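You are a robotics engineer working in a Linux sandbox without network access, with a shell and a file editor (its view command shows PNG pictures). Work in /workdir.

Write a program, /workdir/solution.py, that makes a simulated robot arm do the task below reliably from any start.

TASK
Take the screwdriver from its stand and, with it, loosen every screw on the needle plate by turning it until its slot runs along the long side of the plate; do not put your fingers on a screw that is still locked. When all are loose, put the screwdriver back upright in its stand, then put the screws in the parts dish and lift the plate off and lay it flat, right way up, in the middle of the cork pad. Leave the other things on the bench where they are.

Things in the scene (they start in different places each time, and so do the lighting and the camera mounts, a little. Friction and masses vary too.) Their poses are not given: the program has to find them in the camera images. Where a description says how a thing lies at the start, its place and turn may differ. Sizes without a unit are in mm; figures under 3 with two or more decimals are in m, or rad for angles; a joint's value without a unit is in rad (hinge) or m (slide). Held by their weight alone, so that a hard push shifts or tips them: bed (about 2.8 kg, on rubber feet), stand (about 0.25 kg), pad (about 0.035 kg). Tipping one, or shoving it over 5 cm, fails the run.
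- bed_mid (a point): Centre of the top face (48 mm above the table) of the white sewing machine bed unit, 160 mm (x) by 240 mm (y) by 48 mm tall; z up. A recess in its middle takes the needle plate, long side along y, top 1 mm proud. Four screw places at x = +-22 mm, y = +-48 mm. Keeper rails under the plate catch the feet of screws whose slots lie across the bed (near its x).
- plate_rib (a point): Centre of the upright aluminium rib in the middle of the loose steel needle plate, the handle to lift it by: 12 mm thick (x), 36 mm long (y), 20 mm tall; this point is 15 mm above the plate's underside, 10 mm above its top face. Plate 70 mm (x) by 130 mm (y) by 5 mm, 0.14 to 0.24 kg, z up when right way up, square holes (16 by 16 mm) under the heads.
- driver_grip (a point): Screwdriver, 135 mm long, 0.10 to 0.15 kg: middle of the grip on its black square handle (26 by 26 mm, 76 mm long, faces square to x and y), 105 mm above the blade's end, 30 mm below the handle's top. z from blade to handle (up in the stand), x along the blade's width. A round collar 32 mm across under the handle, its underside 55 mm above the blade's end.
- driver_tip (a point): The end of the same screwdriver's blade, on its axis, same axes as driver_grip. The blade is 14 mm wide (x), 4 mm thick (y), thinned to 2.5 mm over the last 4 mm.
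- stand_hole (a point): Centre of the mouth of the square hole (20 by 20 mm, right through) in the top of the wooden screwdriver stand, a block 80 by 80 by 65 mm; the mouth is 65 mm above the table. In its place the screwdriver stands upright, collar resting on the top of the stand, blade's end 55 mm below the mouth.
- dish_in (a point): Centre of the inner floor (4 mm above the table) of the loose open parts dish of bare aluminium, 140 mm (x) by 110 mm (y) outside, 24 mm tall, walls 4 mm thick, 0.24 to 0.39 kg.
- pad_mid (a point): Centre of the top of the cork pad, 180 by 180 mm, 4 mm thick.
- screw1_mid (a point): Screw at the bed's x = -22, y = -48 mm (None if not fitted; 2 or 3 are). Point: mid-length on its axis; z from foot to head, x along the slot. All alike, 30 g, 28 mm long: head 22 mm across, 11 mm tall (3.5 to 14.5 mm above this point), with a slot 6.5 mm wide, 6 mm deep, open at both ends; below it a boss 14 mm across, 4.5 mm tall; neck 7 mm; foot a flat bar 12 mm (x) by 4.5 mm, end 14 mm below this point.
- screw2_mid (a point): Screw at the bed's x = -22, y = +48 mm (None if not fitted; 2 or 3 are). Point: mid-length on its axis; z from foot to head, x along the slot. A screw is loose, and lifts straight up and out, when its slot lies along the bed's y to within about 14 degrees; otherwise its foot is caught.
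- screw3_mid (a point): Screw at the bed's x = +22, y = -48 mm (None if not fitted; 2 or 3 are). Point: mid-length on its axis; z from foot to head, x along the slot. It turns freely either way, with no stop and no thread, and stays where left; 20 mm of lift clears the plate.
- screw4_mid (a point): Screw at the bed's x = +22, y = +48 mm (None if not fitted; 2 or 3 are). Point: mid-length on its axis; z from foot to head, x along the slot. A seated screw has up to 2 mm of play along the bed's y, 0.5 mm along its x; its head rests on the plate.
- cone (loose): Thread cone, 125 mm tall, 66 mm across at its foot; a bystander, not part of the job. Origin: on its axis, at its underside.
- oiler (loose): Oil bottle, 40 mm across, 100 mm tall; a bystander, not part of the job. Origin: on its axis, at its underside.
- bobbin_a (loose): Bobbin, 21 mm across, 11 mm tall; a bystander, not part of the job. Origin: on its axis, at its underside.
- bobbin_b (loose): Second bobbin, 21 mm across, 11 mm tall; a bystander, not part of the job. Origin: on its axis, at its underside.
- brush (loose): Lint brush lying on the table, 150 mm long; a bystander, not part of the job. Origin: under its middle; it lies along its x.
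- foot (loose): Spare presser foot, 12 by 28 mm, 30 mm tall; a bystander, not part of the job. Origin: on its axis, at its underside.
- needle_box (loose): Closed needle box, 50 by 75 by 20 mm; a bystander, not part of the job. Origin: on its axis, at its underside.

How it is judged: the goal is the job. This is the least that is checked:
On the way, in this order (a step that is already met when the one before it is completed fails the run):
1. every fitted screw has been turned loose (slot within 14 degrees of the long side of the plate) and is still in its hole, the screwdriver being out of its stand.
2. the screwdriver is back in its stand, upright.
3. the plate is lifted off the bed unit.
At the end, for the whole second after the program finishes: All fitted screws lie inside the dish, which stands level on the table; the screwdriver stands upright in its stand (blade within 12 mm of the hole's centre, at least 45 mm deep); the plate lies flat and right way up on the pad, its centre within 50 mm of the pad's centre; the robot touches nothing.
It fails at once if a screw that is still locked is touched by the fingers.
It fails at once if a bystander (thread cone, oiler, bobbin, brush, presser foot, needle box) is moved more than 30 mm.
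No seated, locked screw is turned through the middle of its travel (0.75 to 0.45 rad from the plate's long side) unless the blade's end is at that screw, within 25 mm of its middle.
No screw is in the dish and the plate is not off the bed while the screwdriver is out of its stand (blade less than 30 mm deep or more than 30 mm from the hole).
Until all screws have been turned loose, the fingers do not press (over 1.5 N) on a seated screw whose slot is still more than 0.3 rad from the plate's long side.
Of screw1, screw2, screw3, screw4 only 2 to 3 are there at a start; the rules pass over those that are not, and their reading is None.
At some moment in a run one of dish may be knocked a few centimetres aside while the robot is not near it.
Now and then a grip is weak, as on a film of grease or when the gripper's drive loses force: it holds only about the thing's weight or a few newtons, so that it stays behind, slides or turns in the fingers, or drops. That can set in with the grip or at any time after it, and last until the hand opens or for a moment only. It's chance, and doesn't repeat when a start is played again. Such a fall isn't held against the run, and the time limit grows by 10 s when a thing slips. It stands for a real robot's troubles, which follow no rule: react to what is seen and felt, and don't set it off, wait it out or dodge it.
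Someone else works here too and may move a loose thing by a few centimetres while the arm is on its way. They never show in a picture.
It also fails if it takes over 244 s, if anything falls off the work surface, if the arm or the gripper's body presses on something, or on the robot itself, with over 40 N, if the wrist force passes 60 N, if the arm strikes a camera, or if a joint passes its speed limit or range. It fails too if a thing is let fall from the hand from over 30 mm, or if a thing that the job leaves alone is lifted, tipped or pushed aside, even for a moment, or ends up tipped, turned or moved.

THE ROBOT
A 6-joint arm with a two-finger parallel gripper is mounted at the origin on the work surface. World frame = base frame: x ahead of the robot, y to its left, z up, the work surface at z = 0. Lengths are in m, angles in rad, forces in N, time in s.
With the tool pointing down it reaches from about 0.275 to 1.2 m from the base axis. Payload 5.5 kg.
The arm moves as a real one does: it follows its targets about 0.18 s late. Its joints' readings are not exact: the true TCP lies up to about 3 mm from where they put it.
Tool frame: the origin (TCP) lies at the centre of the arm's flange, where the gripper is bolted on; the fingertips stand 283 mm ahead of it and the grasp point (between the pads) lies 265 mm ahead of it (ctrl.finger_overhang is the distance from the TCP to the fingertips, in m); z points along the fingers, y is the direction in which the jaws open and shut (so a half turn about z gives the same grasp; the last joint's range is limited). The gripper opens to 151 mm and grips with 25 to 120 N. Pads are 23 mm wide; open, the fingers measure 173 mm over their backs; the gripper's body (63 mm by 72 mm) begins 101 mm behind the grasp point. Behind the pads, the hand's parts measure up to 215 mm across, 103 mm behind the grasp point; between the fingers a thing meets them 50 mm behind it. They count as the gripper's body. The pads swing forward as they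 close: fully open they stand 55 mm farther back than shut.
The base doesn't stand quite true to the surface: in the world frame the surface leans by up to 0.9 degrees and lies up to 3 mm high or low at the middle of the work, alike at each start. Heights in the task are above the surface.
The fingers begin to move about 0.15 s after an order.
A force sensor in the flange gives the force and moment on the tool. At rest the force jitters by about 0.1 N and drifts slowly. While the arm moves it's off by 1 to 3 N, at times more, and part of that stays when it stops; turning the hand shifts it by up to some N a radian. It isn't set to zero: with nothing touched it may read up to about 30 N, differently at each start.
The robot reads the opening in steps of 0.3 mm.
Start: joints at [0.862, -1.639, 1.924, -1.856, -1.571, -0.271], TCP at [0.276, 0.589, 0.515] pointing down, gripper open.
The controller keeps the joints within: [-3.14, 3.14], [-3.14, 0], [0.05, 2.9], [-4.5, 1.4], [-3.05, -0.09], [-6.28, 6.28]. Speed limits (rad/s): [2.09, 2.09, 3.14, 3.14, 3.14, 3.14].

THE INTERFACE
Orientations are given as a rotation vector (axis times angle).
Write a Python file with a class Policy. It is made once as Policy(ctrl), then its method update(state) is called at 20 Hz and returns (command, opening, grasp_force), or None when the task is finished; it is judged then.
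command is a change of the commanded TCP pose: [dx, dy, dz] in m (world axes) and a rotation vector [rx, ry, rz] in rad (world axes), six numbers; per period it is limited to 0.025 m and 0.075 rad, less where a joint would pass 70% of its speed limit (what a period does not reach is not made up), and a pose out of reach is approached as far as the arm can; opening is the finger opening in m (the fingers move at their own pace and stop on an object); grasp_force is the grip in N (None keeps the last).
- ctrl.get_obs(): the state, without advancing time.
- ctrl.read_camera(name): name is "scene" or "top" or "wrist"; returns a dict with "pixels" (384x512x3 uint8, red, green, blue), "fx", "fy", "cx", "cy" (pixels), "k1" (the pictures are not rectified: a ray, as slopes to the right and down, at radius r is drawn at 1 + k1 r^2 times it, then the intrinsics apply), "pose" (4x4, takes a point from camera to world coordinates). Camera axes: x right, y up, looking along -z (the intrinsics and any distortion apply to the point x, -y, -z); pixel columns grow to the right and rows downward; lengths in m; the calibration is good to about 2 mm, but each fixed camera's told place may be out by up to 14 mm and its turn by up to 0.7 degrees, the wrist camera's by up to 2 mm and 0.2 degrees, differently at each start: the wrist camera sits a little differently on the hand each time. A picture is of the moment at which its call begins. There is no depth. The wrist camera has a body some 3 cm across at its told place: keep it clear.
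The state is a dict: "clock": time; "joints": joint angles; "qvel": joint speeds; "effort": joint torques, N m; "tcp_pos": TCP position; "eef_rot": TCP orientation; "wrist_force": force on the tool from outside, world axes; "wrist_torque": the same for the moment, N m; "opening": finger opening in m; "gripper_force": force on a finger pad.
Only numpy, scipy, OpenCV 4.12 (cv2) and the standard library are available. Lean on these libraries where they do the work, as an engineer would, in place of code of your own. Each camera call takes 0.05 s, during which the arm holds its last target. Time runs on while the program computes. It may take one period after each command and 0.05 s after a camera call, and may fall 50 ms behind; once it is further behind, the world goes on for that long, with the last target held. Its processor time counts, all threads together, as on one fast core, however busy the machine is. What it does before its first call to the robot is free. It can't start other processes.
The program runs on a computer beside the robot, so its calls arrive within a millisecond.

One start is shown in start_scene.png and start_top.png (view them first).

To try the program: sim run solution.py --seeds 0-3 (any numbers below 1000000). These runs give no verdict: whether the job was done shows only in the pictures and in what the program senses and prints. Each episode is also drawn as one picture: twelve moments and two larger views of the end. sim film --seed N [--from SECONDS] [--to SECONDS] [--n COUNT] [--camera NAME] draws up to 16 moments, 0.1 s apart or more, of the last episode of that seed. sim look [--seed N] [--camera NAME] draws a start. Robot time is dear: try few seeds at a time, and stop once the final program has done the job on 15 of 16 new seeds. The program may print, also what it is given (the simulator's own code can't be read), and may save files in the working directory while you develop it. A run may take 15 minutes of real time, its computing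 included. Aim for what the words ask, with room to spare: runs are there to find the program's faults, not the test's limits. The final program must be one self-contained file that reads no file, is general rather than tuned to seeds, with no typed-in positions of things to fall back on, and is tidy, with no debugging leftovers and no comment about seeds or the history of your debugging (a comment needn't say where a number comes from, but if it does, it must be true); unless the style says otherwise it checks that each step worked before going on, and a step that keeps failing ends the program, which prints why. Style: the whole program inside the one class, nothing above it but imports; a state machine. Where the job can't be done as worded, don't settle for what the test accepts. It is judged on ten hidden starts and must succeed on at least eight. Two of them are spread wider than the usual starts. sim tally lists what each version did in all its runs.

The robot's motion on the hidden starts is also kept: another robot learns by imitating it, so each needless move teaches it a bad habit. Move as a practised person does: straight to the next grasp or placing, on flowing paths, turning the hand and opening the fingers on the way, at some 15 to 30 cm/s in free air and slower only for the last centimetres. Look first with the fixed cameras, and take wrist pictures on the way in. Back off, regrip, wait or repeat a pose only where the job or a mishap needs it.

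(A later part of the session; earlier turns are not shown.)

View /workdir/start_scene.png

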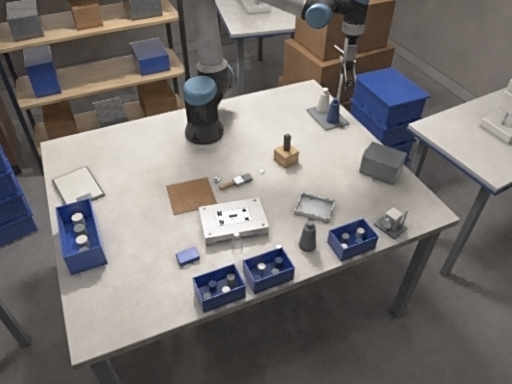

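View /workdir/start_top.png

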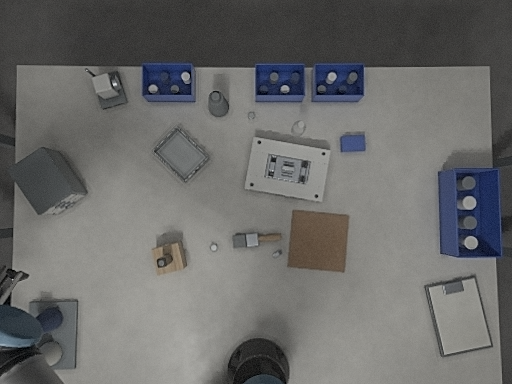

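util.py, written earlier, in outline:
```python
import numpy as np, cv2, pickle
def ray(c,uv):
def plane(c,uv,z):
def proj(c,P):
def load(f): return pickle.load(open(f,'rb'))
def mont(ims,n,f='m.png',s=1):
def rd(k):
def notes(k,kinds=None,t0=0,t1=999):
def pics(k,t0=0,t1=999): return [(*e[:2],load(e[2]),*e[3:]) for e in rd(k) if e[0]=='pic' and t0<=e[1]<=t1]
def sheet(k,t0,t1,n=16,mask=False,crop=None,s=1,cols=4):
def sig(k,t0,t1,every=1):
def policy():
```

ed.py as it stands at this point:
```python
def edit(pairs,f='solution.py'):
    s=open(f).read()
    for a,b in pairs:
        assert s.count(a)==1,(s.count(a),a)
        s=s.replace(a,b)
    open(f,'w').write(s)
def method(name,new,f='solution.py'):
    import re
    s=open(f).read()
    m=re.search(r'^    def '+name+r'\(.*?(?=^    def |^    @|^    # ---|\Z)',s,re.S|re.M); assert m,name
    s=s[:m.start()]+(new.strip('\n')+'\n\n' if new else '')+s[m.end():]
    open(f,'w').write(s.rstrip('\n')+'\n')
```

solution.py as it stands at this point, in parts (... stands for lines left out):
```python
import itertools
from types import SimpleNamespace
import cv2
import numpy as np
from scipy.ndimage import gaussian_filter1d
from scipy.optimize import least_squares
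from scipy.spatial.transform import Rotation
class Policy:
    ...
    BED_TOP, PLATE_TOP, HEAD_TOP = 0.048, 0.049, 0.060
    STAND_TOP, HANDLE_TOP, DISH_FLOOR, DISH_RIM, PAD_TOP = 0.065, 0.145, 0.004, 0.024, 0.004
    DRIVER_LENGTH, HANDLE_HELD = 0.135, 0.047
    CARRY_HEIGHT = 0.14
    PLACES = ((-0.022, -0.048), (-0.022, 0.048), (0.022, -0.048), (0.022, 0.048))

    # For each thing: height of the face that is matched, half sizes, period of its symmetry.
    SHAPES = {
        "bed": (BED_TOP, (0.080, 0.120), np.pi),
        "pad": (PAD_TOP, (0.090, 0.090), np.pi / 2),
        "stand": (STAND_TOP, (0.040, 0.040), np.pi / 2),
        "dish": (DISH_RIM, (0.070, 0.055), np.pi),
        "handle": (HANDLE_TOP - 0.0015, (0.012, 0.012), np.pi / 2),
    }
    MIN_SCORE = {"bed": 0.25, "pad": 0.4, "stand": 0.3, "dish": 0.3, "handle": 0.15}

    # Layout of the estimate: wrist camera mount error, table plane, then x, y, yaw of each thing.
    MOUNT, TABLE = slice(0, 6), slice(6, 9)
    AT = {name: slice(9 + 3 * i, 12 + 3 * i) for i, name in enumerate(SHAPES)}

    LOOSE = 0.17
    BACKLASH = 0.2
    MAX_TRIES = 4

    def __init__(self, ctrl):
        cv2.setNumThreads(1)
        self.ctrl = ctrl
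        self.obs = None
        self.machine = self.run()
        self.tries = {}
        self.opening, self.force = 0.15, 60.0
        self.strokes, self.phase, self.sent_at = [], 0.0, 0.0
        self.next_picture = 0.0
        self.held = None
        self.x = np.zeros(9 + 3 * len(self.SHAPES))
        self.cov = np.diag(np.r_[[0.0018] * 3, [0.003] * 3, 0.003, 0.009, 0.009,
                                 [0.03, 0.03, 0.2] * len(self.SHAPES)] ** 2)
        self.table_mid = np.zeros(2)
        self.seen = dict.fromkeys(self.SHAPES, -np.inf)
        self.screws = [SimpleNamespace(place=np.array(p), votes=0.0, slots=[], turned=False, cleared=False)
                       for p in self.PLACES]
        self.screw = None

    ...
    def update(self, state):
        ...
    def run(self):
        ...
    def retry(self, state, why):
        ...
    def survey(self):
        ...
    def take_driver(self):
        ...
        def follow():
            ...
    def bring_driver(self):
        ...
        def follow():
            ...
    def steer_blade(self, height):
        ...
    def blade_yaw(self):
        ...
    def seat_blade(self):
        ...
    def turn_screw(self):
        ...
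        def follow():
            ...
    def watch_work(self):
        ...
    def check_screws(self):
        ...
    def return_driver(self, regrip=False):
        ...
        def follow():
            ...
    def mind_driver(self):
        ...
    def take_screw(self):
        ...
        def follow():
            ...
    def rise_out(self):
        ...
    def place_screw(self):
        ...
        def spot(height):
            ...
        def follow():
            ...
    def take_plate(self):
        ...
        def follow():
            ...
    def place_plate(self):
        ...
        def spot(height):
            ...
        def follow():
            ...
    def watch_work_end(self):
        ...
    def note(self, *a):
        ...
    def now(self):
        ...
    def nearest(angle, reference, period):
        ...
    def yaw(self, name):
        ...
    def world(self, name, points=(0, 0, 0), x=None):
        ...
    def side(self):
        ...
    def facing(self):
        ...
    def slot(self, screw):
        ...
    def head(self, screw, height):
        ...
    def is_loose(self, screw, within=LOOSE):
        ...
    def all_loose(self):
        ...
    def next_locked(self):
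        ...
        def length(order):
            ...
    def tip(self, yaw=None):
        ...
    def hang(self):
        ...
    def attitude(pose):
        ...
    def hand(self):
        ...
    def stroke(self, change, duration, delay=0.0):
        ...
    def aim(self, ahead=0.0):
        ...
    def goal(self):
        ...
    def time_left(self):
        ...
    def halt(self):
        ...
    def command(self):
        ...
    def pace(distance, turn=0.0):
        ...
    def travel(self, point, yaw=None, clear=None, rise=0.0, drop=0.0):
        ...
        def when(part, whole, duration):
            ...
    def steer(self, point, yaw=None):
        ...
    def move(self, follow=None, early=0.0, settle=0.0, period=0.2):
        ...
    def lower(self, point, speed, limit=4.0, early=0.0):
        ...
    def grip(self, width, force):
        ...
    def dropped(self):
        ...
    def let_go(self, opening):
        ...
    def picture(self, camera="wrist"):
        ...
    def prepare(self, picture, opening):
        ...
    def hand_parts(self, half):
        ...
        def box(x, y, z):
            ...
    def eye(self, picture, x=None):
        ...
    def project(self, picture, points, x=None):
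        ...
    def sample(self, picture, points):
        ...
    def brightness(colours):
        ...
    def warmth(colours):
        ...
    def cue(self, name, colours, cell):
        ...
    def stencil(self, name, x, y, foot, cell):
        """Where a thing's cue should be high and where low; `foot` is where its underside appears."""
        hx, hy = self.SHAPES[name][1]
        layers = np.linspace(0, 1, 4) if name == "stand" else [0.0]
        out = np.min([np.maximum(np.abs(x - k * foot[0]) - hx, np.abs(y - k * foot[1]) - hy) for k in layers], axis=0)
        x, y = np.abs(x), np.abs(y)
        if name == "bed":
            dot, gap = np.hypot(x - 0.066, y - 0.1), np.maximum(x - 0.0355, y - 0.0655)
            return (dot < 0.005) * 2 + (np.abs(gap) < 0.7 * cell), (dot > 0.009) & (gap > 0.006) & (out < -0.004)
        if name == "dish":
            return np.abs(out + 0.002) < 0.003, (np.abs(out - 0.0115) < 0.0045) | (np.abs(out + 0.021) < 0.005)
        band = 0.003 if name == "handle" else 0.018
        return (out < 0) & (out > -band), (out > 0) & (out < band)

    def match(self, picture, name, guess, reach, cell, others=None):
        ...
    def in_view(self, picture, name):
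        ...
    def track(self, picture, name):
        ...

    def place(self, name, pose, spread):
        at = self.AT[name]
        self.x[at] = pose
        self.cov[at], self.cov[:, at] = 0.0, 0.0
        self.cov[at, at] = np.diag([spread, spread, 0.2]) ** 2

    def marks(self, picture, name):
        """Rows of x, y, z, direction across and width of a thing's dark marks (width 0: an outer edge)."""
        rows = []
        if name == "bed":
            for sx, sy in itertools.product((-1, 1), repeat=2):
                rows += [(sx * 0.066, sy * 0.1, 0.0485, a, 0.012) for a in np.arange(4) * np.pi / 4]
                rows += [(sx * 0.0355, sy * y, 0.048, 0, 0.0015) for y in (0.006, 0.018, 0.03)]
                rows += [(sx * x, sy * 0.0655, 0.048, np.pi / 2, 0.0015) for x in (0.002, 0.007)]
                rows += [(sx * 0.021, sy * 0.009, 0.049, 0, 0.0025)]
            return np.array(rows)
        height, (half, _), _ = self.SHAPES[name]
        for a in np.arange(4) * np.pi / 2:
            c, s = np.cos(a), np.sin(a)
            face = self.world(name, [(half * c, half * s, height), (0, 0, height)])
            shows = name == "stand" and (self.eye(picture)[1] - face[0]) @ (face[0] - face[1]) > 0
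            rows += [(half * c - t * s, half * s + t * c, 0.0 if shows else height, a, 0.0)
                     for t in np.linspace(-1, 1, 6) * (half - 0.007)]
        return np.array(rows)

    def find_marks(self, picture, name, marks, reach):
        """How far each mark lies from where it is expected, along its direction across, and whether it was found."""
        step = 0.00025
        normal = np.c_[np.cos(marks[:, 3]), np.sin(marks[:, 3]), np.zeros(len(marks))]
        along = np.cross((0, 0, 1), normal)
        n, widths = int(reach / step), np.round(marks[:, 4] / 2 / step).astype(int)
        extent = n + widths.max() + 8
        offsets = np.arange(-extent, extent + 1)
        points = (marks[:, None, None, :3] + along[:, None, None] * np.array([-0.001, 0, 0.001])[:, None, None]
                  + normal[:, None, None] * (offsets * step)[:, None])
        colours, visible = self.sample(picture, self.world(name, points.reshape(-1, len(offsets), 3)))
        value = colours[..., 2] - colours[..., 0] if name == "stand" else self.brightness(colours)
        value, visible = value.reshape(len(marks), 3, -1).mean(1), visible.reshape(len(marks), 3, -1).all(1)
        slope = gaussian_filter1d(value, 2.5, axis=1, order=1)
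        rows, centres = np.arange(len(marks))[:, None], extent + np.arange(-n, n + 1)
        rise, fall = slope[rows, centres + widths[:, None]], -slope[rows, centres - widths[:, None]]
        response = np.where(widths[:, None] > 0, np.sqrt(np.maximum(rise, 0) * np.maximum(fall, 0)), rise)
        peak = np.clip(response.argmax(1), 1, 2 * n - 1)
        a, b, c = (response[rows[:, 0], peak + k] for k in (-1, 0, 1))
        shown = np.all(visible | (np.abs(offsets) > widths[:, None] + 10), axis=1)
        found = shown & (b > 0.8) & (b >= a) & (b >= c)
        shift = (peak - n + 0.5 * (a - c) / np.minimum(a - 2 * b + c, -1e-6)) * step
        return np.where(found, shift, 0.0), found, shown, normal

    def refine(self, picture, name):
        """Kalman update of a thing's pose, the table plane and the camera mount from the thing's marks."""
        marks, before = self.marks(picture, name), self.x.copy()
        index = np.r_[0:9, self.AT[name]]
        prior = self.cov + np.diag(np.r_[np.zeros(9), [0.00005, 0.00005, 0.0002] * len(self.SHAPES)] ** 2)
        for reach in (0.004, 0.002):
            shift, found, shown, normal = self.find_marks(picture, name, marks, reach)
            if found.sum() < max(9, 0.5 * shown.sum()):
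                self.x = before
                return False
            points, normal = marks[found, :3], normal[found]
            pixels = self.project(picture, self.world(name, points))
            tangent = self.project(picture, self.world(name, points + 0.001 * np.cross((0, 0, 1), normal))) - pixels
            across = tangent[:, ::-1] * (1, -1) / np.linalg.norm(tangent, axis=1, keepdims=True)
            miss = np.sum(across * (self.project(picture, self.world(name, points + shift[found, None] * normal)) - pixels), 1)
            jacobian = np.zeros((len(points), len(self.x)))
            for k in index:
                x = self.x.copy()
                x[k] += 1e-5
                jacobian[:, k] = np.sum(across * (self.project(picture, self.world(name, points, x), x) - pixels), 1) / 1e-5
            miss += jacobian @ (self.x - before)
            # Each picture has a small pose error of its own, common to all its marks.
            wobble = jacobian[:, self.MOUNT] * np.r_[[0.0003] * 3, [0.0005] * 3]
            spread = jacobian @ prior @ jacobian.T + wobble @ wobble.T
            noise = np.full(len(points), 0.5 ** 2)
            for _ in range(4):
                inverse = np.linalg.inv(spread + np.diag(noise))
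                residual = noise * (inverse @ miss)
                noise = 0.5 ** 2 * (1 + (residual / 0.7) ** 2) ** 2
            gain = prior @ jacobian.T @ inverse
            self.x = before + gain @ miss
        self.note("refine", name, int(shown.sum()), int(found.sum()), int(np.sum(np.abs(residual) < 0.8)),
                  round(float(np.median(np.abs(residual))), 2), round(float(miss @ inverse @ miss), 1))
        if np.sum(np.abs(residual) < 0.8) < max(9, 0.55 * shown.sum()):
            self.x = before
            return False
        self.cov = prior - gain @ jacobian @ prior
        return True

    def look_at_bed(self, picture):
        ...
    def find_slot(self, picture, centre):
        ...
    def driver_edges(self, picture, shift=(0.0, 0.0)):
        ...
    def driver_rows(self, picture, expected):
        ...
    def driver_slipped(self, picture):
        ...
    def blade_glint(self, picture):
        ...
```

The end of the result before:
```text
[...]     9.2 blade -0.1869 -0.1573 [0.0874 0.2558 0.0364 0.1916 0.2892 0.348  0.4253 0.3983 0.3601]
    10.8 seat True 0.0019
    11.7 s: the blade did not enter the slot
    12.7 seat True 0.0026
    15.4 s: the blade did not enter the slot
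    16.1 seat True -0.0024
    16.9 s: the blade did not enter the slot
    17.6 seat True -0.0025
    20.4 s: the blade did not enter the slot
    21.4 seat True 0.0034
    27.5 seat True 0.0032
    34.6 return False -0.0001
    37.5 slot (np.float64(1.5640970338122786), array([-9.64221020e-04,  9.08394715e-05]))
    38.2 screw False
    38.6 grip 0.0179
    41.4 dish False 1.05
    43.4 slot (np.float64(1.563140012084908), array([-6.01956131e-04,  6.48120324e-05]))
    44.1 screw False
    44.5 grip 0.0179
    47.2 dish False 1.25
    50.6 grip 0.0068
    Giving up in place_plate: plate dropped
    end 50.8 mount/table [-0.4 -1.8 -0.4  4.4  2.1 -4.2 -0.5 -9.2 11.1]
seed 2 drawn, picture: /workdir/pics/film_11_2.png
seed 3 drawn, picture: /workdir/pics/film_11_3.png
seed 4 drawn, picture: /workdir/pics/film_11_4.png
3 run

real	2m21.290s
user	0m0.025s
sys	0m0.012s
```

```bash
cd /workdir; python3 -c "
from util import *
notes(3,None,0,11);sig(3,9.6,11.2,2);sheet(3,0.5,10,20,False,cols=5,s=.8)
print();notes(4,['place','state'],8,24)
"
```

View /workdir/m.png

```text
0.05 state survey
0.8 state take_driver
1.8 match stand 0.82 [-0.006 -0.003  0.   ]
2.0 match stand 0.74 [-0.006 -0.003  0.   ]
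2.2 match stand 0.78 [-0.009 -0.003  0.   ]
2.4 match stand 0.79 [-0.006  0.     0.   ]
2.4 refine stand 22 22 22 0.19 4.2
2.4 match handle 0.29 [ 0.0014 -0.0007 -0.0785]
2.4 refine handle 24 24 24 0.4 11.5
2.65 refine stand 23 21 21 0.13 3.8
2.65 refine handle 24 24 23 0.4 10.6
2.9 refine stand 20 18 18 0.08 1.7
2.9 refine handle 24 24 19 0.45 11.2
3.15 refine stand 20 18 18 0.15 3.5
3.15 refine handle 24 24 24 0.33 9.1
3.4 refine stand 20 18 18 0.15 2.8
3.4 refine handle 24 24 24 0.34 8.4
3.65 refine stand 20 18 18 0.18 2.4
3.65 refine handle 24 24 24 0.37 8.7
3.9 refine stand 20 18 18 0.17 3.1
3.9 refine handle 24 24 24 0.35 8.3
4.1 refine stand 20 18 18 0.17 3.3
4.1 refine handle 24 24 24 0.27 6.4
4.3 refine stand 20 18 18 0.19 2.5
4.3 refine handle 24 24 24 0.23 5.2
4.5 refine stand 20 18 18 0.16 3.1
4.5 refine handle 24 24 24 0.25 5.8
4.7 refine stand 20 18 18 0.2 3.3
4.7 refine handle 24 24 24 0.28 6.0
4.95 refine stand 20 18 18 0.15 3.0
4.95 refine handle 24 24 24 0.23 4.5
5.2 refine stand 20 18 18 0.19 3.2
5.2 refine handle 24 24 24 0.24 4.4
5.45 refine stand 20 18 17 0.18 3.3
5.45 refine handle 24 24 24 0.18 3.1
5.7 refine stand 20 18 18 0.21 3.6
5.7 refine handle 24 24 24 0.21 3.1
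7.3 grip 0.024402
7.4 rows [-0.0834 -0.0053]
7.4 state bring_driver
7.55 rows [ 0.0011 -0.0104]
7.7 rows [0.6298 0.0283]
7.9 rows [0.8265 0.0512]
7.9 glint 0.09
8.05 rows [0.19   0.0471]
8.05 glint 0.26
8.2 rows [-0.0779  0.0684]
8.2 glint 0.04
8.35 rows [0.2806 0.0944]
8.35 glint 0.19
8.35 blade -0.1868984913410614 -0.15695080535834313 [0.0874 0.2558 0.0364 0.1916]
8.55 rows [0.3897 0.0856]
8.55 glint 0.29
8.55 blade -0.1868984913410614 -0.15695080535834313 [0.0874 0.2558 0.0364 0.1916 0.2892]
8.7 rows [0.5077 0.088 ]
8.7 glint 0.35
8.7 blade -0.1868984913410614 -0.15695080535834313 [0.0874 0.2558 0.0364 0.1916 0.2892 0.348 ]
8.85 rows [0.3109 0.0887]
8.85 glint 0.43
8.85 blade -0.1868984913410614 -0.15695080535834313 [0.0874 0.2558 0.0364 0.1916 0.2892 0.348  0.4253]
9.05 rows [0.4031 0.0522]
9.05 glint 0.4
9.05 blade -0.1868984913410614 -0.15695080535834313 [0.0874 0.2558 0.0364 0.1916 0.2892 0.348  0.4253 0.3983]
9.2 rows [0.3518 0.0713]
9.2 glint 0.36
9.2 match bed 0.5 [ 0.012  -0.003   0.0624]
9.2 refine bed 26 26 25 0.18 5.6
9.2 place [-0.022 -0.048] 2.356 -2.25 0.0 0.33
9.2 place [-0.022  0.048] 2.987 0.06 0.74 0.66
9.2 place [ 0.022 -0.048] 2.531 -1.75 0.0 0.51
9.2 blade -0.1868984913410614 -0.15727648535498573 [0.0874 0.2558 0.0364 0.1916 0.2892 0.348  0.4253 0.3983 0.3601]
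9.35 rows [0.4883 0.0518]
9.35 glint 0.4
9.35 refine bed 32 32 32 0.3 9.2
9.35 place [-0.022 -0.048] 2.531 -2.0 0.0 0.31
9.35 place [-0.022  0.048] 3.007 0.24 0.64 0.64
9.35 place [ 0.022 -0.048] 2.41 -1.38 0.25 0.29
9.35 place [0.022 0.048] 2.763 0.25 0.71 0.66
9.55 rows [0.3884 0.097 ]
9.55 glint 0.39
9.55 refine bed 40 40 39 0.18 8.3
9.55 place [-0.022 -0.048] 2.443 -1.5 0.0 0.33
9.55 place [-0.022  0.048] 2.997 0.32 0.59 0.64
9.55 place [ 0.022 -0.048] 2.356 -0.25 0.0 0.3
9.55 place [0.022 0.048] 2.756 0.42 0.69 0.68
9.7 rows [0.356  0.1057]
9.7 glint 0.37
9.7 refine bed 40 40 39 0.17 8.1
9.7 place [-0.022 -0.048] 2.466 -1.55 0.0 0.33
9.7 place [-0.022  0.048] 2.997 0.27 0.62 0.65
9.7 place [ 0.022 -0.048] 1.118 3.37 0.0 0.33
9.7 place [0.022 0.048] 2.768 0.37 0.74 0.69
9.85 rows [0.2592 0.1201]
9.85 glint 0.62
9.85 refine bed 36 36 36 0.24 7.9
9.85 place [-0.022 -0.048] 2.288 -2.83 0.26 0.34
9.85 place [-0.022  0.048] 2.991 0.35 0.58 0.66
9.85 place [ 0.022 -0.048] 2.443 -0.75 0.0 0.38
9.85 place [0.022 0.048] 2.771 0.37 0.78 0.66
9.9 state seat_blade
10.8 seat True 0.0018947840687458042
10.85 refine bed 34 34 31 0.15 10.1
10.85 place [-0.022 -0.048] 2.356 -3.0 0.0 0.38
10.85 place [ 0.022 -0.048] 2.344 -1.83 0.33 0.37
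10.85 place [0.022 0.048] 2.76 0.36 0.69 0.65
10.85 rows [0.969 0.132]
9.60 bring_driver aim [518.   71.1 223.1 -19.5] err [-23.3  19.5   4.2   4.7] F [-13.4   5.1  -4.8] op 24.4 gf 59.8 cpu 0
9.75 bring_driver aim [526.8  57.4 206.8 -20.1] err [-17.   20.4  18.6   2.3] F [-13.    6.   -3.5] op 24.4 gf 59.8 cpu 0
9.90 seat_blade aim [530.6  50.2 190.8 -20.2] err [-9.4 15.  24.   0.8] F [-14.4   5.3  -4.7] op 24.4 gf 59.8 cpu 0
10.00 seat_blade aim [530.2  50.  169.6 -20.2] err [-4.   7.9 35.3  0.3] F [-13.    4.5  -4. ] op 24.4 gf 59.8 cpu 0
10.10 seat_blade aim [529.7  50.1 153.6 -20.2] err [-0.6  3.  37.2  0.1] F [-13.    5.5  -4.5] op 24.4 gf 59.8 cpu 0
10.20 seat_blade aim [529.4  50.1 151.9 -20.2] err [ 0.4  1.  21.5  0. ] F [-12.2   6.6  -5.6] op 24.4 gf 59.8 cpu 0
10.30 seat_blade aim [529.4  50.1 150.3 -20.2] err [ 0.1  0.4 10.5  0. ] F [-13.    5.6  -6.5] op 24.4 gf 59.8 cpu 1
10.40 seat_blade aim [529.4  50.1 148.8 -20.2] err [-0.1  0.2  5.9  0. ] F [-13.2   6.1  -5.6] op 24.4 gf 59.8 cpu 0
10.50 seat_blade aim [529.4  50.1 147.2 -20.2] err [-0.1  0.1  4.3  0. ] F [-13.4   5.3  -5.2] op 24.4 gf 59.8 cpu 0
10.60 seat_blade aim [529.4  50.1 145.7 -20.2] err [-0.1  0.   3.7  0. ] F [-12.8   5.6  -5.2] op 24.4 gf 59.8 cpu 0
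10.70 seat_blade aim [529.4  50.1 144.1 -20.2] err [-0.1  0.   3.5  0. ] F [-12.8   5.7  -5.1] op 24.4 gf 59.8 cpu 0
10.80 seat_blade aim [529.7  50.1 158.  -20.2] err [  0.3  -0.1 -11.4   0. ] F [-14.9   5.6   9.5] op 24.4 gf 61.9 cpu 20
10.95 seat_blade aim [530.5  49.9 183.4 -20.2] err [ -1.1   0.2 -35.1  -0. ] F [-12.8   6.   -7.8] op 24.4 gf 59.8 cpu 0
11.10 seat_blade aim [531.3  49.7 208.4 -20.2] err [ -1.2   0.2 -40.5   0. ] F [-12.9   6.3  -6. ] op 24.4 gf 59.8 cpu 0
11.20 seat_blade aim [531.3  49.7 208.5 -20.2] err [  0.1  -0.  -14.2   0. ] F [-12.8   5.3  -4.3] op 24.4 gf 59.8 cpu 22

8.61 state turn_screw
10.21 place [-0.022  0.048] 0.125 -0.03 1.67 0.96
10.56 place [-0.022  0.048] 0.141 0.19 1.67 1.06
10.91 place [-0.022  0.048] 0.15 0.07 1.57 1.04
11.11 place [-0.022  0.048] 0.096 -0.02 1.58 0.77
11.31 place [-0.022  0.048] 0.123 -0.01 1.19 0.81
11.51 place [-0.022  0.048] 0.125 -0.02 1.71 1.13
11.71 place [-0.022  0.048] 0.117 -0.04 1.81 0.97
11.71 place [0.022 0.048] 1.763 0.29 0.96 0.59
11.91 place [-0.022  0.048] 0.137 -0.07 1.68 0.86
11.91 place [0.022 0.048] 1.754 0.3 0.92 0.58
12.11 place [-0.022  0.048] 0.132 -0.05 1.65 0.87
12.11 place [0.022 0.048] 1.774 0.19 0.92 0.57
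12.31 place [-0.022  0.048] 0.131 -0.05 1.65 0.8
12.31 place [0.022 0.048] 1.758 0.28 0.97 0.57
12.51 place [-0.022  0.048] 0.149 -0.15 1.59 0.82
12.51 place [0.022 0.048] 1.753 0.25 0.99 0.58
12.71 place [-0.022  0.048] 0.132 -0.06 1.57 0.89
12.71 place [0.022 0.048] 1.762 0.25 0.97 0.63
12.91 place [0.022 0.048] 1.757 0.18 0.95 0.71
13.11 place [0.022 0.048] 1.748 0.14 0.89 0.7
13.31 place [0.022 0.048] 1.744 0.22 0.84 0.7
13.36 state seat_blade
14.46 state turn_screw
15.16 place [0.022 0.048] 1.766 0.78 0.9 0.75
15.46 place [0.022 0.048] 1.727 0.91 0.94 0.63
15.81 place [-0.022  0.048] 0.143 -0.32 1.73 0.8
15.81 place [0.022 0.048] 1.767 0.87 0.95 0.62
16.11 place [-0.022  0.048] 0.144 -0.37 1.84 0.85
16.11 place [0.022 0.048] 1.789 0.86 0.98 0.59
16.41 place [-0.022  0.048] 0.141 -0.36 1.84 0.92
16.41 place [0.022 0.048] 1.772 0.59 1.0 0.59
16.71 place [-0.022 -0.048] 1.589 -2.49 0.48 0.25
16.71 place [-0.022  0.048] 0.153 -0.28 1.78 1.03
16.71 place [0.022 0.048] 1.765 0.6 1.04 0.6
17.01 place [-0.022 -0.048] 2.094 -3.0 0.0 0.25
17.01 place [-0.022  0.048] 0.182 0.03 1.82 1.01
17.01 place [0.022 0.048] 1.773 0.76 0.9 0.61
17.36 place [-0.022 -0.048] 2.036 -2.8 0.45 0.22
17.36 place [-0.022  0.048] 0.19 -0.1 1.86 1.15
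17.36 place [0.022 0.048] 1.752 0.15 1.02 0.61
17.56 place [-0.022 -0.048] 2.356 -3.0 0.0 0.23
17.56 place [-0.022  0.048] 0.129 -0.16 1.82 1.05
17.56 place [0.022 0.048] 1.814 0.67 1.12 0.69
17.76 place [-0.022 -0.048] 2.128 -3.02 0.53 0.23
17.76 place [-0.022  0.048] 0.196 0.66 1.52 0.96
17.76 place [0.022 0.048] 1.786 0.16 1.0 0.66
17.96 place [-0.022 -0.048] 2.356 -3.0 0.0 0.23
17.96 place [-0.022  0.048] 0.119 -0.05 1.75 1.06
17.96 place [0.022 0.048] 1.766 0.09 1.07 0.59
18.16 place [-0.022  0.048] 0.136 -0.02 1.85 0.96
18.16 place [0.022 0.048] 1.765 0.0 1.04 0.59
18.36 place [-0.022  0.048] 0.137 0.02 1.85 0.94
18.36 place [0.022 0.048] 1.749 0.04 1.05 0.58
18.56 place [-0.022  0.048] 0.136 0.05 1.85 0.88
18.56 place [0.022 0.048] 1.758 0.07 0.98 0.58
18.76 place [-0.022  0.048] 0.135 0.11 1.65 0.83
18.76 place [0.022 0.048] 1.764 0.16 0.98 0.6
18.96 place [-0.022  0.048] 0.136 0.19 1.66 0.83
18.96 place [0.022 0.048] 1.767 0.18 1.0 0.58
19.16 place [-0.022  0.048] 0.135 0.2 1.62 0.82
19.16 place [0.022 0.048] 1.758 0.28 1.03 0.6
19.36 place [ 0.022 -0.048] 1.665 0.55 0.99 0.59
19.36 place [0.022 0.048] 1.75 0.18 0.91 0.63
19.56 place [ 0.022 -0.048] 1.668 0.57 1.02 0.6
19.56 place [0.022 0.048] 1.755 0.24 1.02 0.64
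19.76 place [-0.022 -0.048] 0.552 -2.47 0.37 0.38
19.76 place [ 0.022 -0.048] 1.659 0.55 0.96 0.55
19.76 place [0.022 0.048] 1.764 0.2 0.94 0.6
19.96 place [-0.022 -0.048] 0.678 -2.02 0.31 0.24
19.96 place [ 0.022 -0.048] 1.663 0.54 1.07 0.53
20.16 place [-0.022 -0.048] 2.356 -3.0 0.0 0.22
20.16 place [ 0.022 -0.048] 1.667 0.48 1.06 0.5
20.36 place [-0.022 -0.048] 2.443 -3.0 0.0 0.21
20.36 place [ 0.022 -0.048] 1.672 0.37 1.33 0.48
20.56 place [-0.022 -0.048] 2.414 -2.71 0.46 0.22
20.56 place [ 0.022 -0.048] 1.671 0.35 1.31 0.48
20.76 place [-0.022 -0.048] 2.321 -2.12 0.52 0.21
20.76 place [ 0.022 -0.048] 1.673 0.3 1.36 0.49
20.96 place [-0.022 -0.048] 2.347 -3.0 0.54 0.19
20.96 place [ 0.022 -0.048] 1.675 0.2 1.31 0.49
21.01 state seat_blade
22.21 place [-0.022 -0.048] 2.384 -2.41 0.0 0.19
22.21 place [ 0.022 -0.048] 1.67 0.2 1.36 0.49
22.21 state turn_screw
22.51 place [-0.022 -0.048] 2.348 -2.4 0.63 0.2
22.51 place [ 0.022 -0.048] 1.678 0.35 1.32 0.5
22.86 place [-0.022 -0.048] 2.278 -1.87 0.62 0.18
22.86 place [-0.022  0.048] 0.135 0.07 1.7 0.94
22.86 place [ 0.022 -0.048] 1.677 0.49 1.34 0.48
23.16 place [-0.022 -0.048] 2.291 -1.15 0.6 0.19
23.16 place [-0.022  0.048] 0.135 -0.12 1.75 0.95
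23.16 place [ 0.022 -0.048] 1.673 0.34 1.39 0.5
23.36 place [-0.022 -0.048] 2.269 -0.75 0.0 0.18
23.36 place [-0.022  0.048] 0.132 0.06 1.76 0.96
23.36 place [ 0.022 -0.048] 1.686 0.36 1.32 0.5
23.56 place [-0.022 -0.048] 2.269 -1.25 0.0 0.16
23.56 place [-0.022  0.048] 0.134 0.04 1.75 0.98
23.56 place [ 0.022 -0.048] 1.681 0.23 1.37 0.48
23.76 place [-0.022 -0.048] 2.433 -0.39 0.52 0.18
23.76 place [-0.022  0.048] 0.134 -0.14 1.79 0.99
23.76 place [ 0.022 -0.048] 1.683 0.14 1.34 0.48
23.96 place [-0.022 -0.048] 2.335 -1.54 0.58 0.17
23.96 place [-0.022  0.048] 0.135 -0.19 1.7 0.91
23.96 place [ 0.022 -0.048] 1.69 -0.03 1.29 0.48
```

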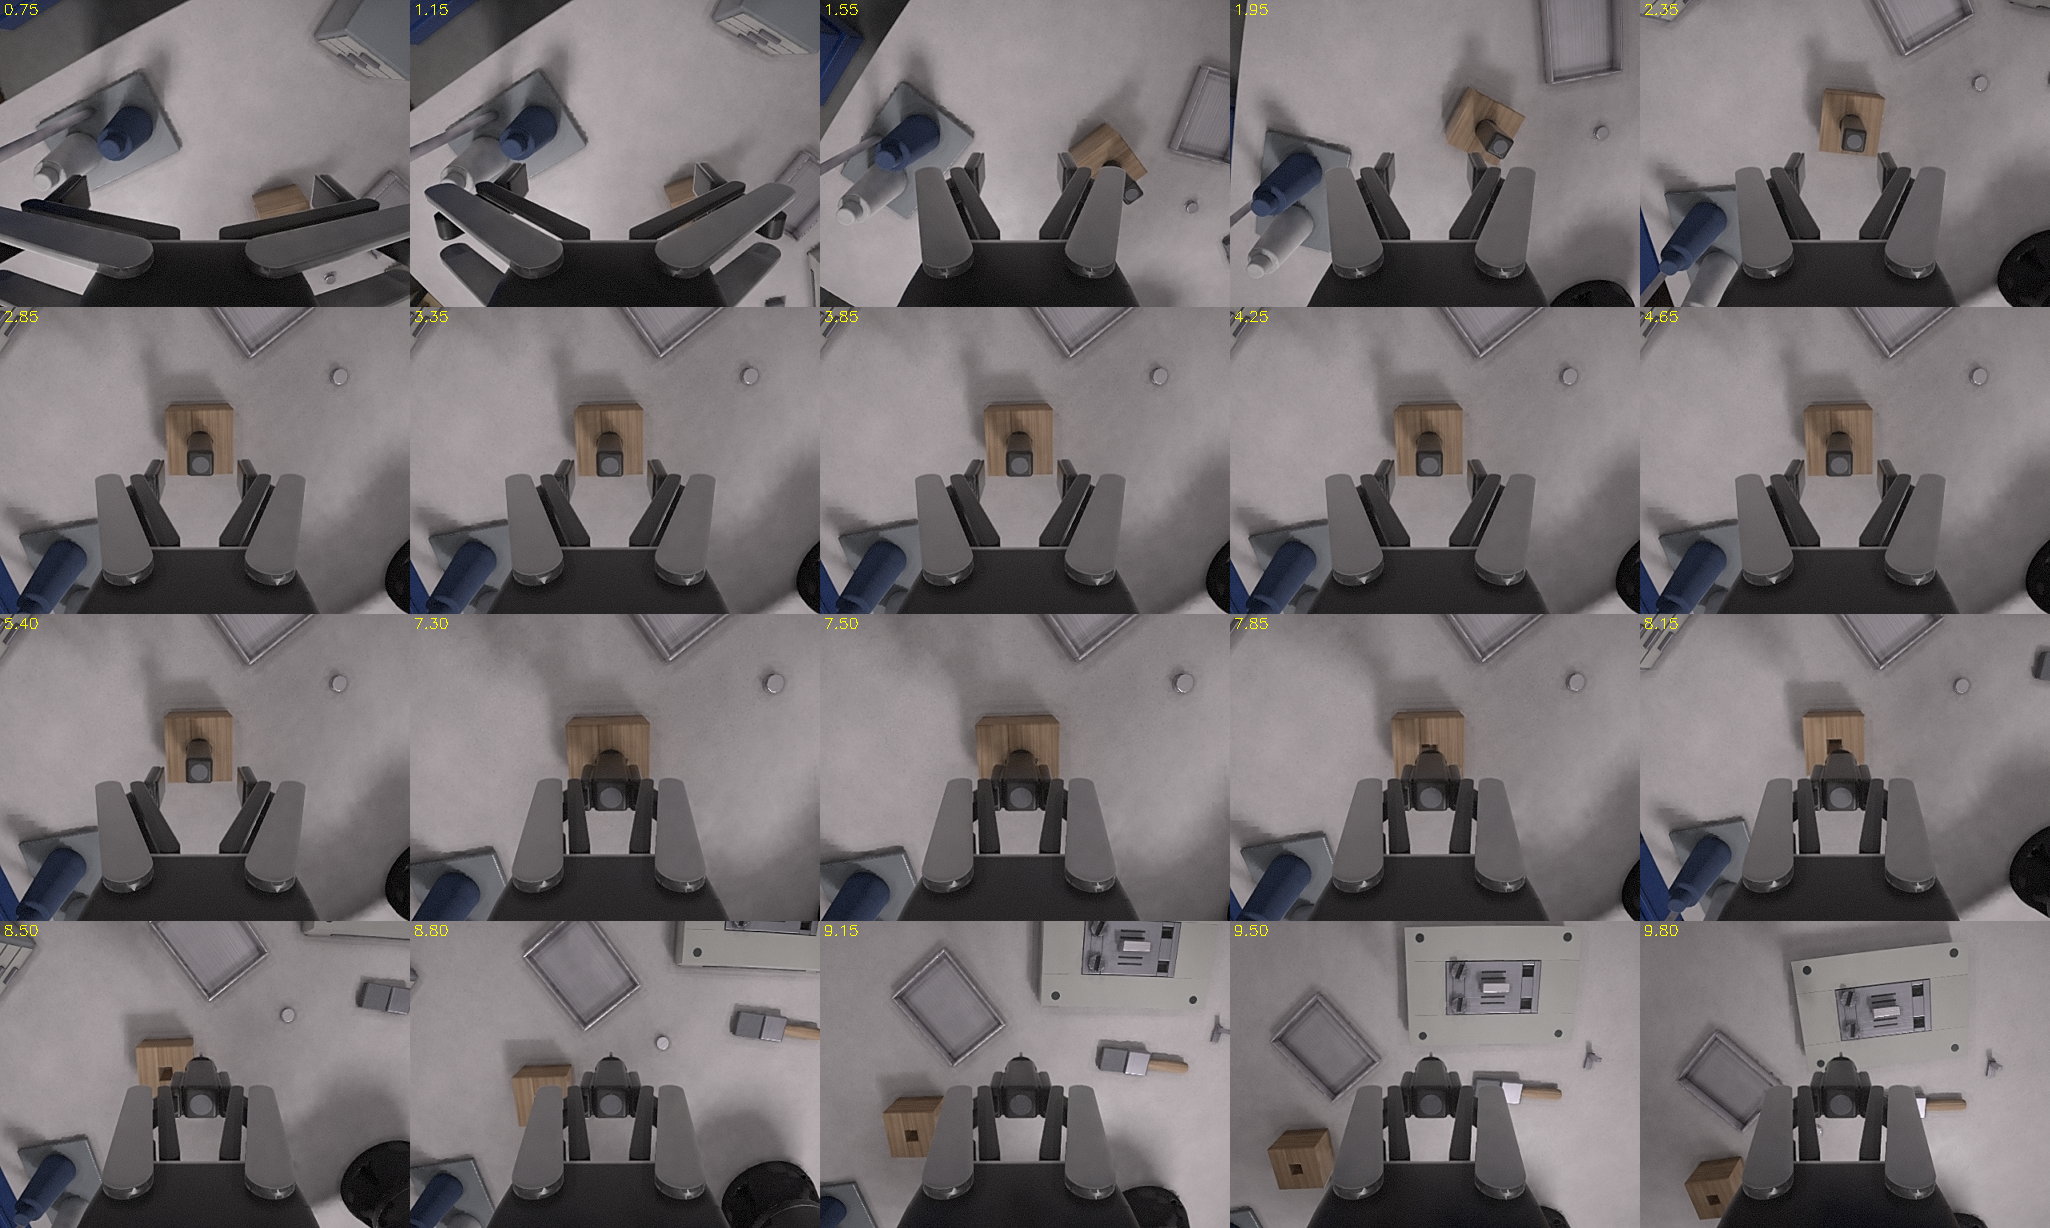

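```bash
cd /workdir; python3 - <<'E'
from ed import *
edit([
('''then x, y, yaw of each thing.
''','''x, y, yaw of each thing,
    # and how much larger than their nominal size the outlined things look.
'''),
('''for i, name in enumerate(SHAPES)}
''','''for i, name in enumerate(SHAPES)}
    SWELL = {"stand": -2, "handle": -1}
'''),
('self.x = np.zeros(9 + 3 * len(self.SHAPES))','self.x = np.zeros(11 + 3 * len(self.SHAPES))'),
('[0.03, 0.03, 0.2] * len(self.SHAPES)] ** 2)','[0.03, 0.03, 0.2] * len(self.SHAPES), 0.0005, 0.0005] ** 2)'),
('index = np.r_[0:9, self.AT[name]]','index = np.r_[0:9, self.AT[name], -2, -1]'),
('0.0002] * len(self.SHAPES)] ** 2)','0.0002] * len(self.SHAPES), 0, 0] ** 2)'),
('''            pixels = self.project(picture, self.world(name, points))
''','''
            def expect(x):
                swell = x[self.SWELL[name]] if name in self.SWELL else 0.0
                return self.project(picture, self.world(name, points + swell * normal, x), x)

            pixels = expect(self.x)
'''),
('''normal))) - pixels
''','''normal))) \\
                - self.project(picture, self.world(name, points))
'''),
('(self.project(picture, self.world(name, points, x), x) - pixels)','(expect(x) - pixels)'),
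])
E
cat > t3.py <<'E'
from util import *
import sys
np.set_printoptions(precision=2,suppress=True,linewidth=200)
for k in map(int,sys.argv[1:]):
    P=pics(k);p=policy();p.x[9:24]=P[1][3][9:24];p.table_mid=p.x[9:11].copy()
    O=[e for e in rd(k) if e[0]=='obs'];N=[e for e in rd(k) if e[0]=='note']
    ts=[e for e in N if e[2][0]=='seat'][0][1]
    for e in P[1:]:
        q=aspic(e);p.held=e[4]
        if e[4] is None and e[1]<ts:
            if p.track(q,'stand'):p.track(q,'handle')
            zs=p.world('stand')[2];xs=p.x.copy()
        elif e[1]<ts: p.track(q,'bed');x1=p.x.copy();c1=p.cov.copy()
        else: p.track(q,'bed')
    tg=[e for e in N if e[2]==('state','bring_driver')][0][1];hg=[e for e in O if e[1]<=tg][-1][4];hs=[e for e in O if e[1]<=ts][-1][4]
    dep=lambda x:p.world('bed',(0,0,.06),x)[2]-(hs[2]+p.world('handle',(0,0,.01),x)[2]-hg[2])
    print(k,'swell',x1[-2:]*1e3,p.x[-2:]*1e3,'depth',round(dep(x1)*1e3,1),round(dep(p.x)*1e3,1),'bed first-final',(p.world('bed',x=x1)-p.world('bed'))*1e3,'sd',np.sqrt(np.diag(c1)[9:11])*1e3,'mount',p.x[:9]*1e3)
E
python3 t3.py 1 2 3 4 5
```

```text
1 swell [0.2 0.4] [0.02 0.34] depth 6.8 5.7 bed first-final [ 0.74 -0.31 -0.25] sd [0.72 0.73] mount [-0.48  1.2   0.1  -0.36  2.09 -2.55  0.76 -3.14  7.98]
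2 swell [-0.02  0.65] [-0.15  0.58] depth 6.0 5.9 bed first-final [-1.44  0.68 -0.65] sd [1.33 1.13] mount [ 0.84  1.1  -0.26 -0.38  0.91 -2.16  1.67 -1.34  6.45]
3 swell [-0.12  0.38] [-0.17  0.41] depth 4.4 4.7 bed first-final [-0.94 -1.16 -0.02] sd [1.57 1.5 ] mount [-0.28 -0.86 -0.11  1.42  2.51 -5.88 -0.52 -1.14 11.57]
4 swell [0.07 0.35] [-0.02  0.34] depth 7.7 7.3 bed first-final [-1.  -2.3 -0.2] sd [1.73 1.71] mount [-0.77  2.02  0.71 -2.7   3.08 -2.23 -0.09 -2.68  4.65]
5 swell [0.21 0.55] [-0.08  0.5 ] depth 6.3 5.5 bed first-final [ 0.22  0.06 -0.73] sd [1.43 1.18] mount [-0.92  0.84 -0.32 -2.58  0.25 -3.6   1.64 -1.28  8.24]
```

```bash
cd /workdir; cat > t4.py <<'E'
from util import *
ims=[]
for k in (1,2,3,4,5):
    P=pics(k,0,12);p=policy();x=[e for e in rd(k) if e[0]=='obs'][-1][7];p.x[:9]=x[:9]
    for e in ([e for e in P if abs(e[5]-.06)<.001][1],[e for e in P if e[4]=='driver'][7]):
        q=aspic(e);g=np.mgrid[.03:-.03:300j,-.06:.06:600j];z=0 if e[4] is None else .033
        pts=q.hand[:3]+p.attitude(q.hand).apply(np.c_[g[0].ravel(),g[1].ravel(),g[0].ravel()*0+z]).reshape(300,600,3)
        im=p.sample(q,pts)[0];im=(255*(im/255)**.7).clip(0,255).astype(np.uint8)
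        for y in (-.041,-.03,0,.03,.041) if z==0 else (-.016,0,.016): im[::6,int(300+y*5000)]=(255,0,0)
        for xx in (.0115,) if z==0 else (.016,): im[int(150-xx*5000),::6]=(255,0,0)
        ims.append(im)
mont(ims,2)
E
python3 t4.py
```

View /workdir/m.png

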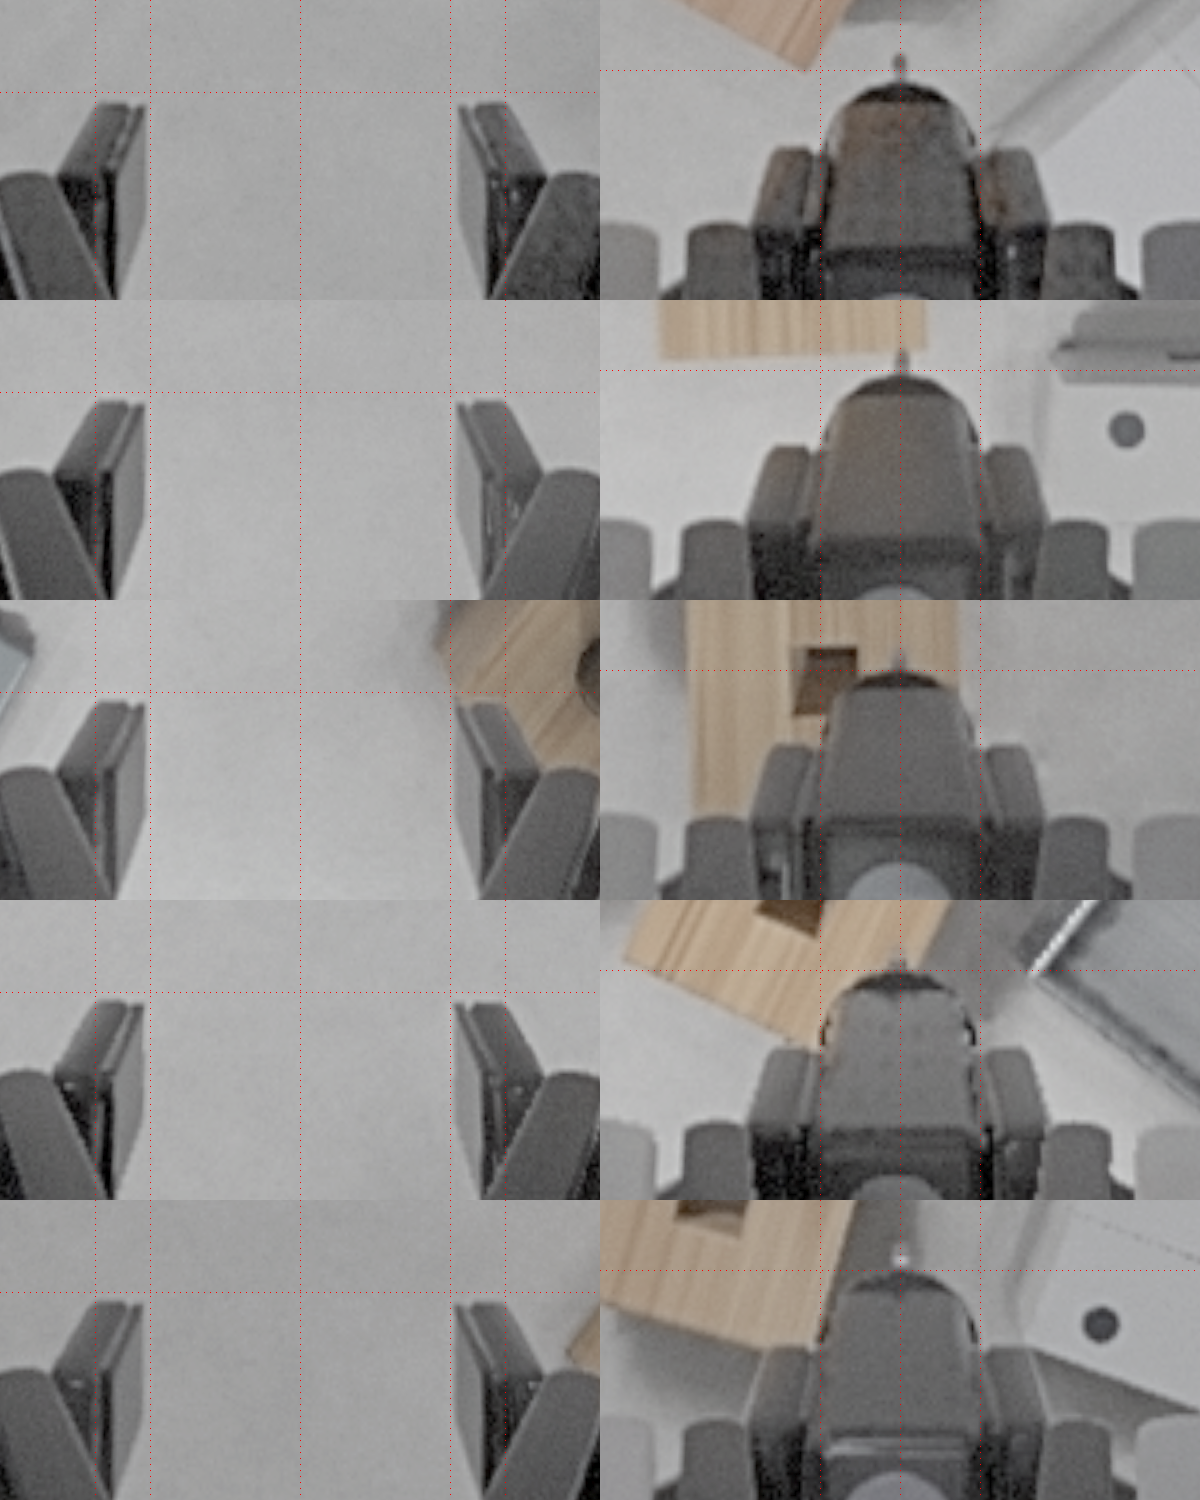

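```bash
cd /workdir; python3 - <<'E'
from ed import *
edit([
('(0.012, 0.012), np.pi / 2)','(0.0124, 0.0124), np.pi / 2)'),
('0.0005, 0.0005] ** 2)','0.0002, 0.0002] ** 2)'),
('''    def marks(self, picture, name):''','''    def seen_frame(self, picture, name, points, x=None):
        """Takes points to the world from a thing's frame or, for the fingers, from the tool's at the fingertips."""
        if name == "fingers":
            return picture.hand[:3] + points @ self.attitude(picture.hand).as_matrix().T
        return self.world(name, points, x)

    def marks(self, picture, name):'''),
('''        rows = []
        if name == "bed":
''','''        rows = []
        if name == "fingers":
            for s in (-1, 1):
                rows += [(0.0094, s * y, 0, 0, 0) for y in (0.036, 0.037, 0.038)]
                rows += [(0.0094 - t, s * (0.0412 + 0.55 * t), 0, s * 1.07, 0) for t in (0.003, 0.005, 0.007, 0.009)]
            return np.array(rows)
        if name == "bed":
'''),
('self.sample(picture, self.world(name, points.reshape(-1, len(offsets), 3)))','self.sample(picture, self.seen_frame(picture, name, points.reshape(-1, len(offsets), 3)))'),
('widths[:, None] + 10), axis=1)','widths[:, None] + 10), axis=1) | (name == "fingers")'),
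('index = np.r_[0:9, self.AT[name], -2, -1]','index = np.r_[0:9, self.AT.get(name, slice(0, 0)), -2, -1]'),
])
s=open('solution.py').read()
a=s.index('            def expect(x):');b=s.index('            jacobian = np.zeros')
s=s[:a]+'''            def show(offset, x):
                return self.project(picture, self.seen_frame(picture, name, points + offset, x), x)

            def expect(x):
                return show(x[self.SWELL[name]] * normal if name in self.SWELL else 0.0, x)

            pixels = expect(self.x)
            tangent = show(0.001 * np.cross((0, 0, 1), normal), self.x) - show(0.0, self.x)
            across = tangent[:, ::-1] * (1, -1) / np.linalg.norm(tangent, axis=1, keepdims=True)
            miss = np.sum(across * (show(shift[found, None] * normal, self.x) - pixels), 1)
'''+s[b:]
open('solution.py','w').write(s)
E
cat > t5.py <<'E'
from util import *
np.set_printoptions(precision=2,suppress=True,linewidth=200)
A=[]
for k in (1,2,3,4,5):
    P=pics(k);p=policy();p.x[9:24]=P[1][3][9:24];p.table_mid=p.x[9:11].copy();first=True
    for e in P[1:]:
        q=aspic(e);p.held=e[4]
        if e[4] is None and e[1]<8:
            if p.track(q,'stand'):p.track(q,'handle')
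        else: p.track(q,'bed')
    S=[]
    for e in [e for e in P if abs(e[5]-.06)<.0004][:5]:
        q=aspic(e);sh,f,_,_=p.find_marks(q,'fingers',p.marks(q,'fingers'),.003);S.append(np.where(f,sh,np.nan)*1e3)
    A.append(np.nanmedian(S,0));print(k,A[-1],np.nanstd(S,0).max(),p.x[:6]*1e3)
print(np.mean(A,0))
E
python3 t5.py
cat > t6.py <<'E'
from util import *
import sys
np.set_printoptions(precision=2,suppress=True,linewidth=200)
grid = np.linspace(-1, 1, 7);square = np.stack(np.meshgrid(grid, grid, 0.0), -1)[:, :, 0]
for k in map(int,sys.argv[1:]):
    P=pics(k);p=policy();p.table_mid=P[1][3][9:11].copy();D={i:[] for i in range(4)}
    N=[e for e in rd(k) if e[0]=='note'];t1=[e for e in N if e[2][0]=='screw'][0][1];ts={round(e[1],2) for e in N if e[2][0]=='place'}
    for e,nx in zip(P[1:],P[2:]):
        if e[1]>t1 or round(e[1]+.05,2) not in ts: continue
        q=aspic(e);p.x[:24]=nx[3][:24]
        for i,s in enumerate(p.screws):
            c=np.r_[s.place,.06]
            if not p.sample(q,p.world('bed',c+.009*square))[1].all(): continue
            h=p.brightness(p.sample(q,p.world('bed',np.r_[s.place,.049]+.0055*square))[0])
            w=p.brightness(p.sample(q,p.world('bed',(*(s.place*(2.4,1)),.048)+.008*square))[0]);w=np.percentile(w,70)
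            hi,lo=np.percentile(h,[80,15]);D[i].append((hi/w,(hi-lo)/w,p.find_slot(q,c)[2]))
    for i in D:
        a=np.array(D[i]);print(k,i,len(a),'hi',np.percentile(a[:,0],[0,50,100]),'spread',np.percentile(a[:,1],[0,50,100]),'con',np.percentile(a[:,2],[0,10,50,100]))
E
python3 t6.py 1 2 3 4 5
```

```text
1 [ 0.05  0.1   0.12 -0.27 -0.24 -0.17 -0.15 -0.1   0.05  0.08  0.47  0.47  0.5   0.45] 0.06937503048878181 [-0.47  1.19  0.09 -0.34  2.14 -2.59]
2 [0.35 0.41 0.4  0.23 0.28 0.42 0.44 0.36 0.43 0.43 0.31 0.27 0.25 0.22] 0.028400290823751603 [ 0.81  1.11 -0.26 -0.4   0.85 -2.18]
3 [ 0.59  0.64  0.64  0.21  0.32  0.42  0.39  0.19  0.24  0.24 -0.03 -0.05 -0.12 -0.14] 0.7130597539041831 [-0.3  -0.89 -0.12  1.5   2.45 -5.88]
4 [0.46 0.66 0.72 0.44 0.48 0.54 0.45 0.11 0.15 0.12 0.1  0.05 0.01 0.05] 0.14071489487256997 [-0.77  2.03  0.71 -2.74  3.1  -2.23]
5 [ 0.28  0.37  0.35  0.58  0.6   0.77  0.75  0.07 -0.16 -0.25 -0.06  0.15  0.1  -0.06] 1.4245608195247819 [-0.9   0.84 -0.32 -2.58  0.29 -3.59]
[0.35 0.43 0.45 0.24 0.29 0.4  0.38 0.13 0.14 0.13 0.16 0.18 0.15 0.1 ]
1 0 16 hi [0.15 0.19 0.22] spread [0.09 0.12 0.16] con [0.   0.   0.46 0.7 ]
1 1 38 hi [0.13 0.18 0.23] spread [0.08 0.12 0.2 ] con [0.   0.   0.23 0.67]
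1 2 12 hi [0.58 0.62 0.83] spread [0.42 0.47 0.67] con [0.99 1.   1.07 1.28]
1 3 42 hi [0.6  0.69 0.89] spread [0.43 0.59 0.81] con [0.97 1.16 1.4  1.6 ]
2 0 21 hi [0.3  0.34 0.4 ] spread [0.05 0.07 0.1 ] con [0.   0.   0.   0.29]
2 1 36 hi [0.57 0.67 0.91] spread [0.23 0.35 0.64] con [0.38 0.46 0.6  0.83]
2 2 20 hi [0.6  0.69 0.85] spread [0.25 0.31 0.43] con [0.42 0.44 0.48 0.66]
2 3 45 hi [0.6  0.85 1.01] spread [0.25 0.53 0.78] con [0.44 0.5  0.79 1.47]
3 0 28 hi [0.29 0.35 0.4 ] spread [0.06 0.1  0.18] con [0.   0.   0.   0.32]
3 1 12 hi [0.58 1.01 1.05] spread [0.28 0.8  0.85] con [0.58 0.59 1.15 1.21]
3 2 37 hi [0.31 0.35 0.54] spread [0.06 0.11 0.27] con [0.   0.   0.   0.35]
3 3 58 hi [0.55 0.63 1.28] spread [0.3  0.38 1.06] con [0.61 0.69 0.75 1.36]
4 0 36 hi [0.16 0.2  0.48] spread [0.09 0.13 0.34] con [0.   0.   0.   0.63]
4 1 41 hi [0.6  0.88 1.  ] spread [0.46 0.79 0.94] con [0.85 1.27 1.68 1.86]
4 2 35 hi [0.45 0.53 0.95] spread [0.22 0.41 0.89] con [0.63 0.8  1.23 1.65]
4 3 52 hi [0.54 0.59 0.87] spread [0.36 0.43 0.72] con [0.84 0.91 1.   1.45]
5 0 10 hi [0.47 0.63 0.67] spread [0.23 0.41 0.5 ] con [0.88 0.98 1.07 1.11]
5 1 31 hi [0.54 0.75 1.16] spread [0.34 0.62 1.03] con [0.64 0.88 1.26 1.7 ]
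5 2 18 hi [0.54 0.62 0.93] spread [0.36 0.47 0.71] con [0.98 1.   1.31 1.49]
5 3 38 hi [0.13 0.19 0.28] spread [0.08 0.12 0.21] con [0.   0.   0.   0.64]
```

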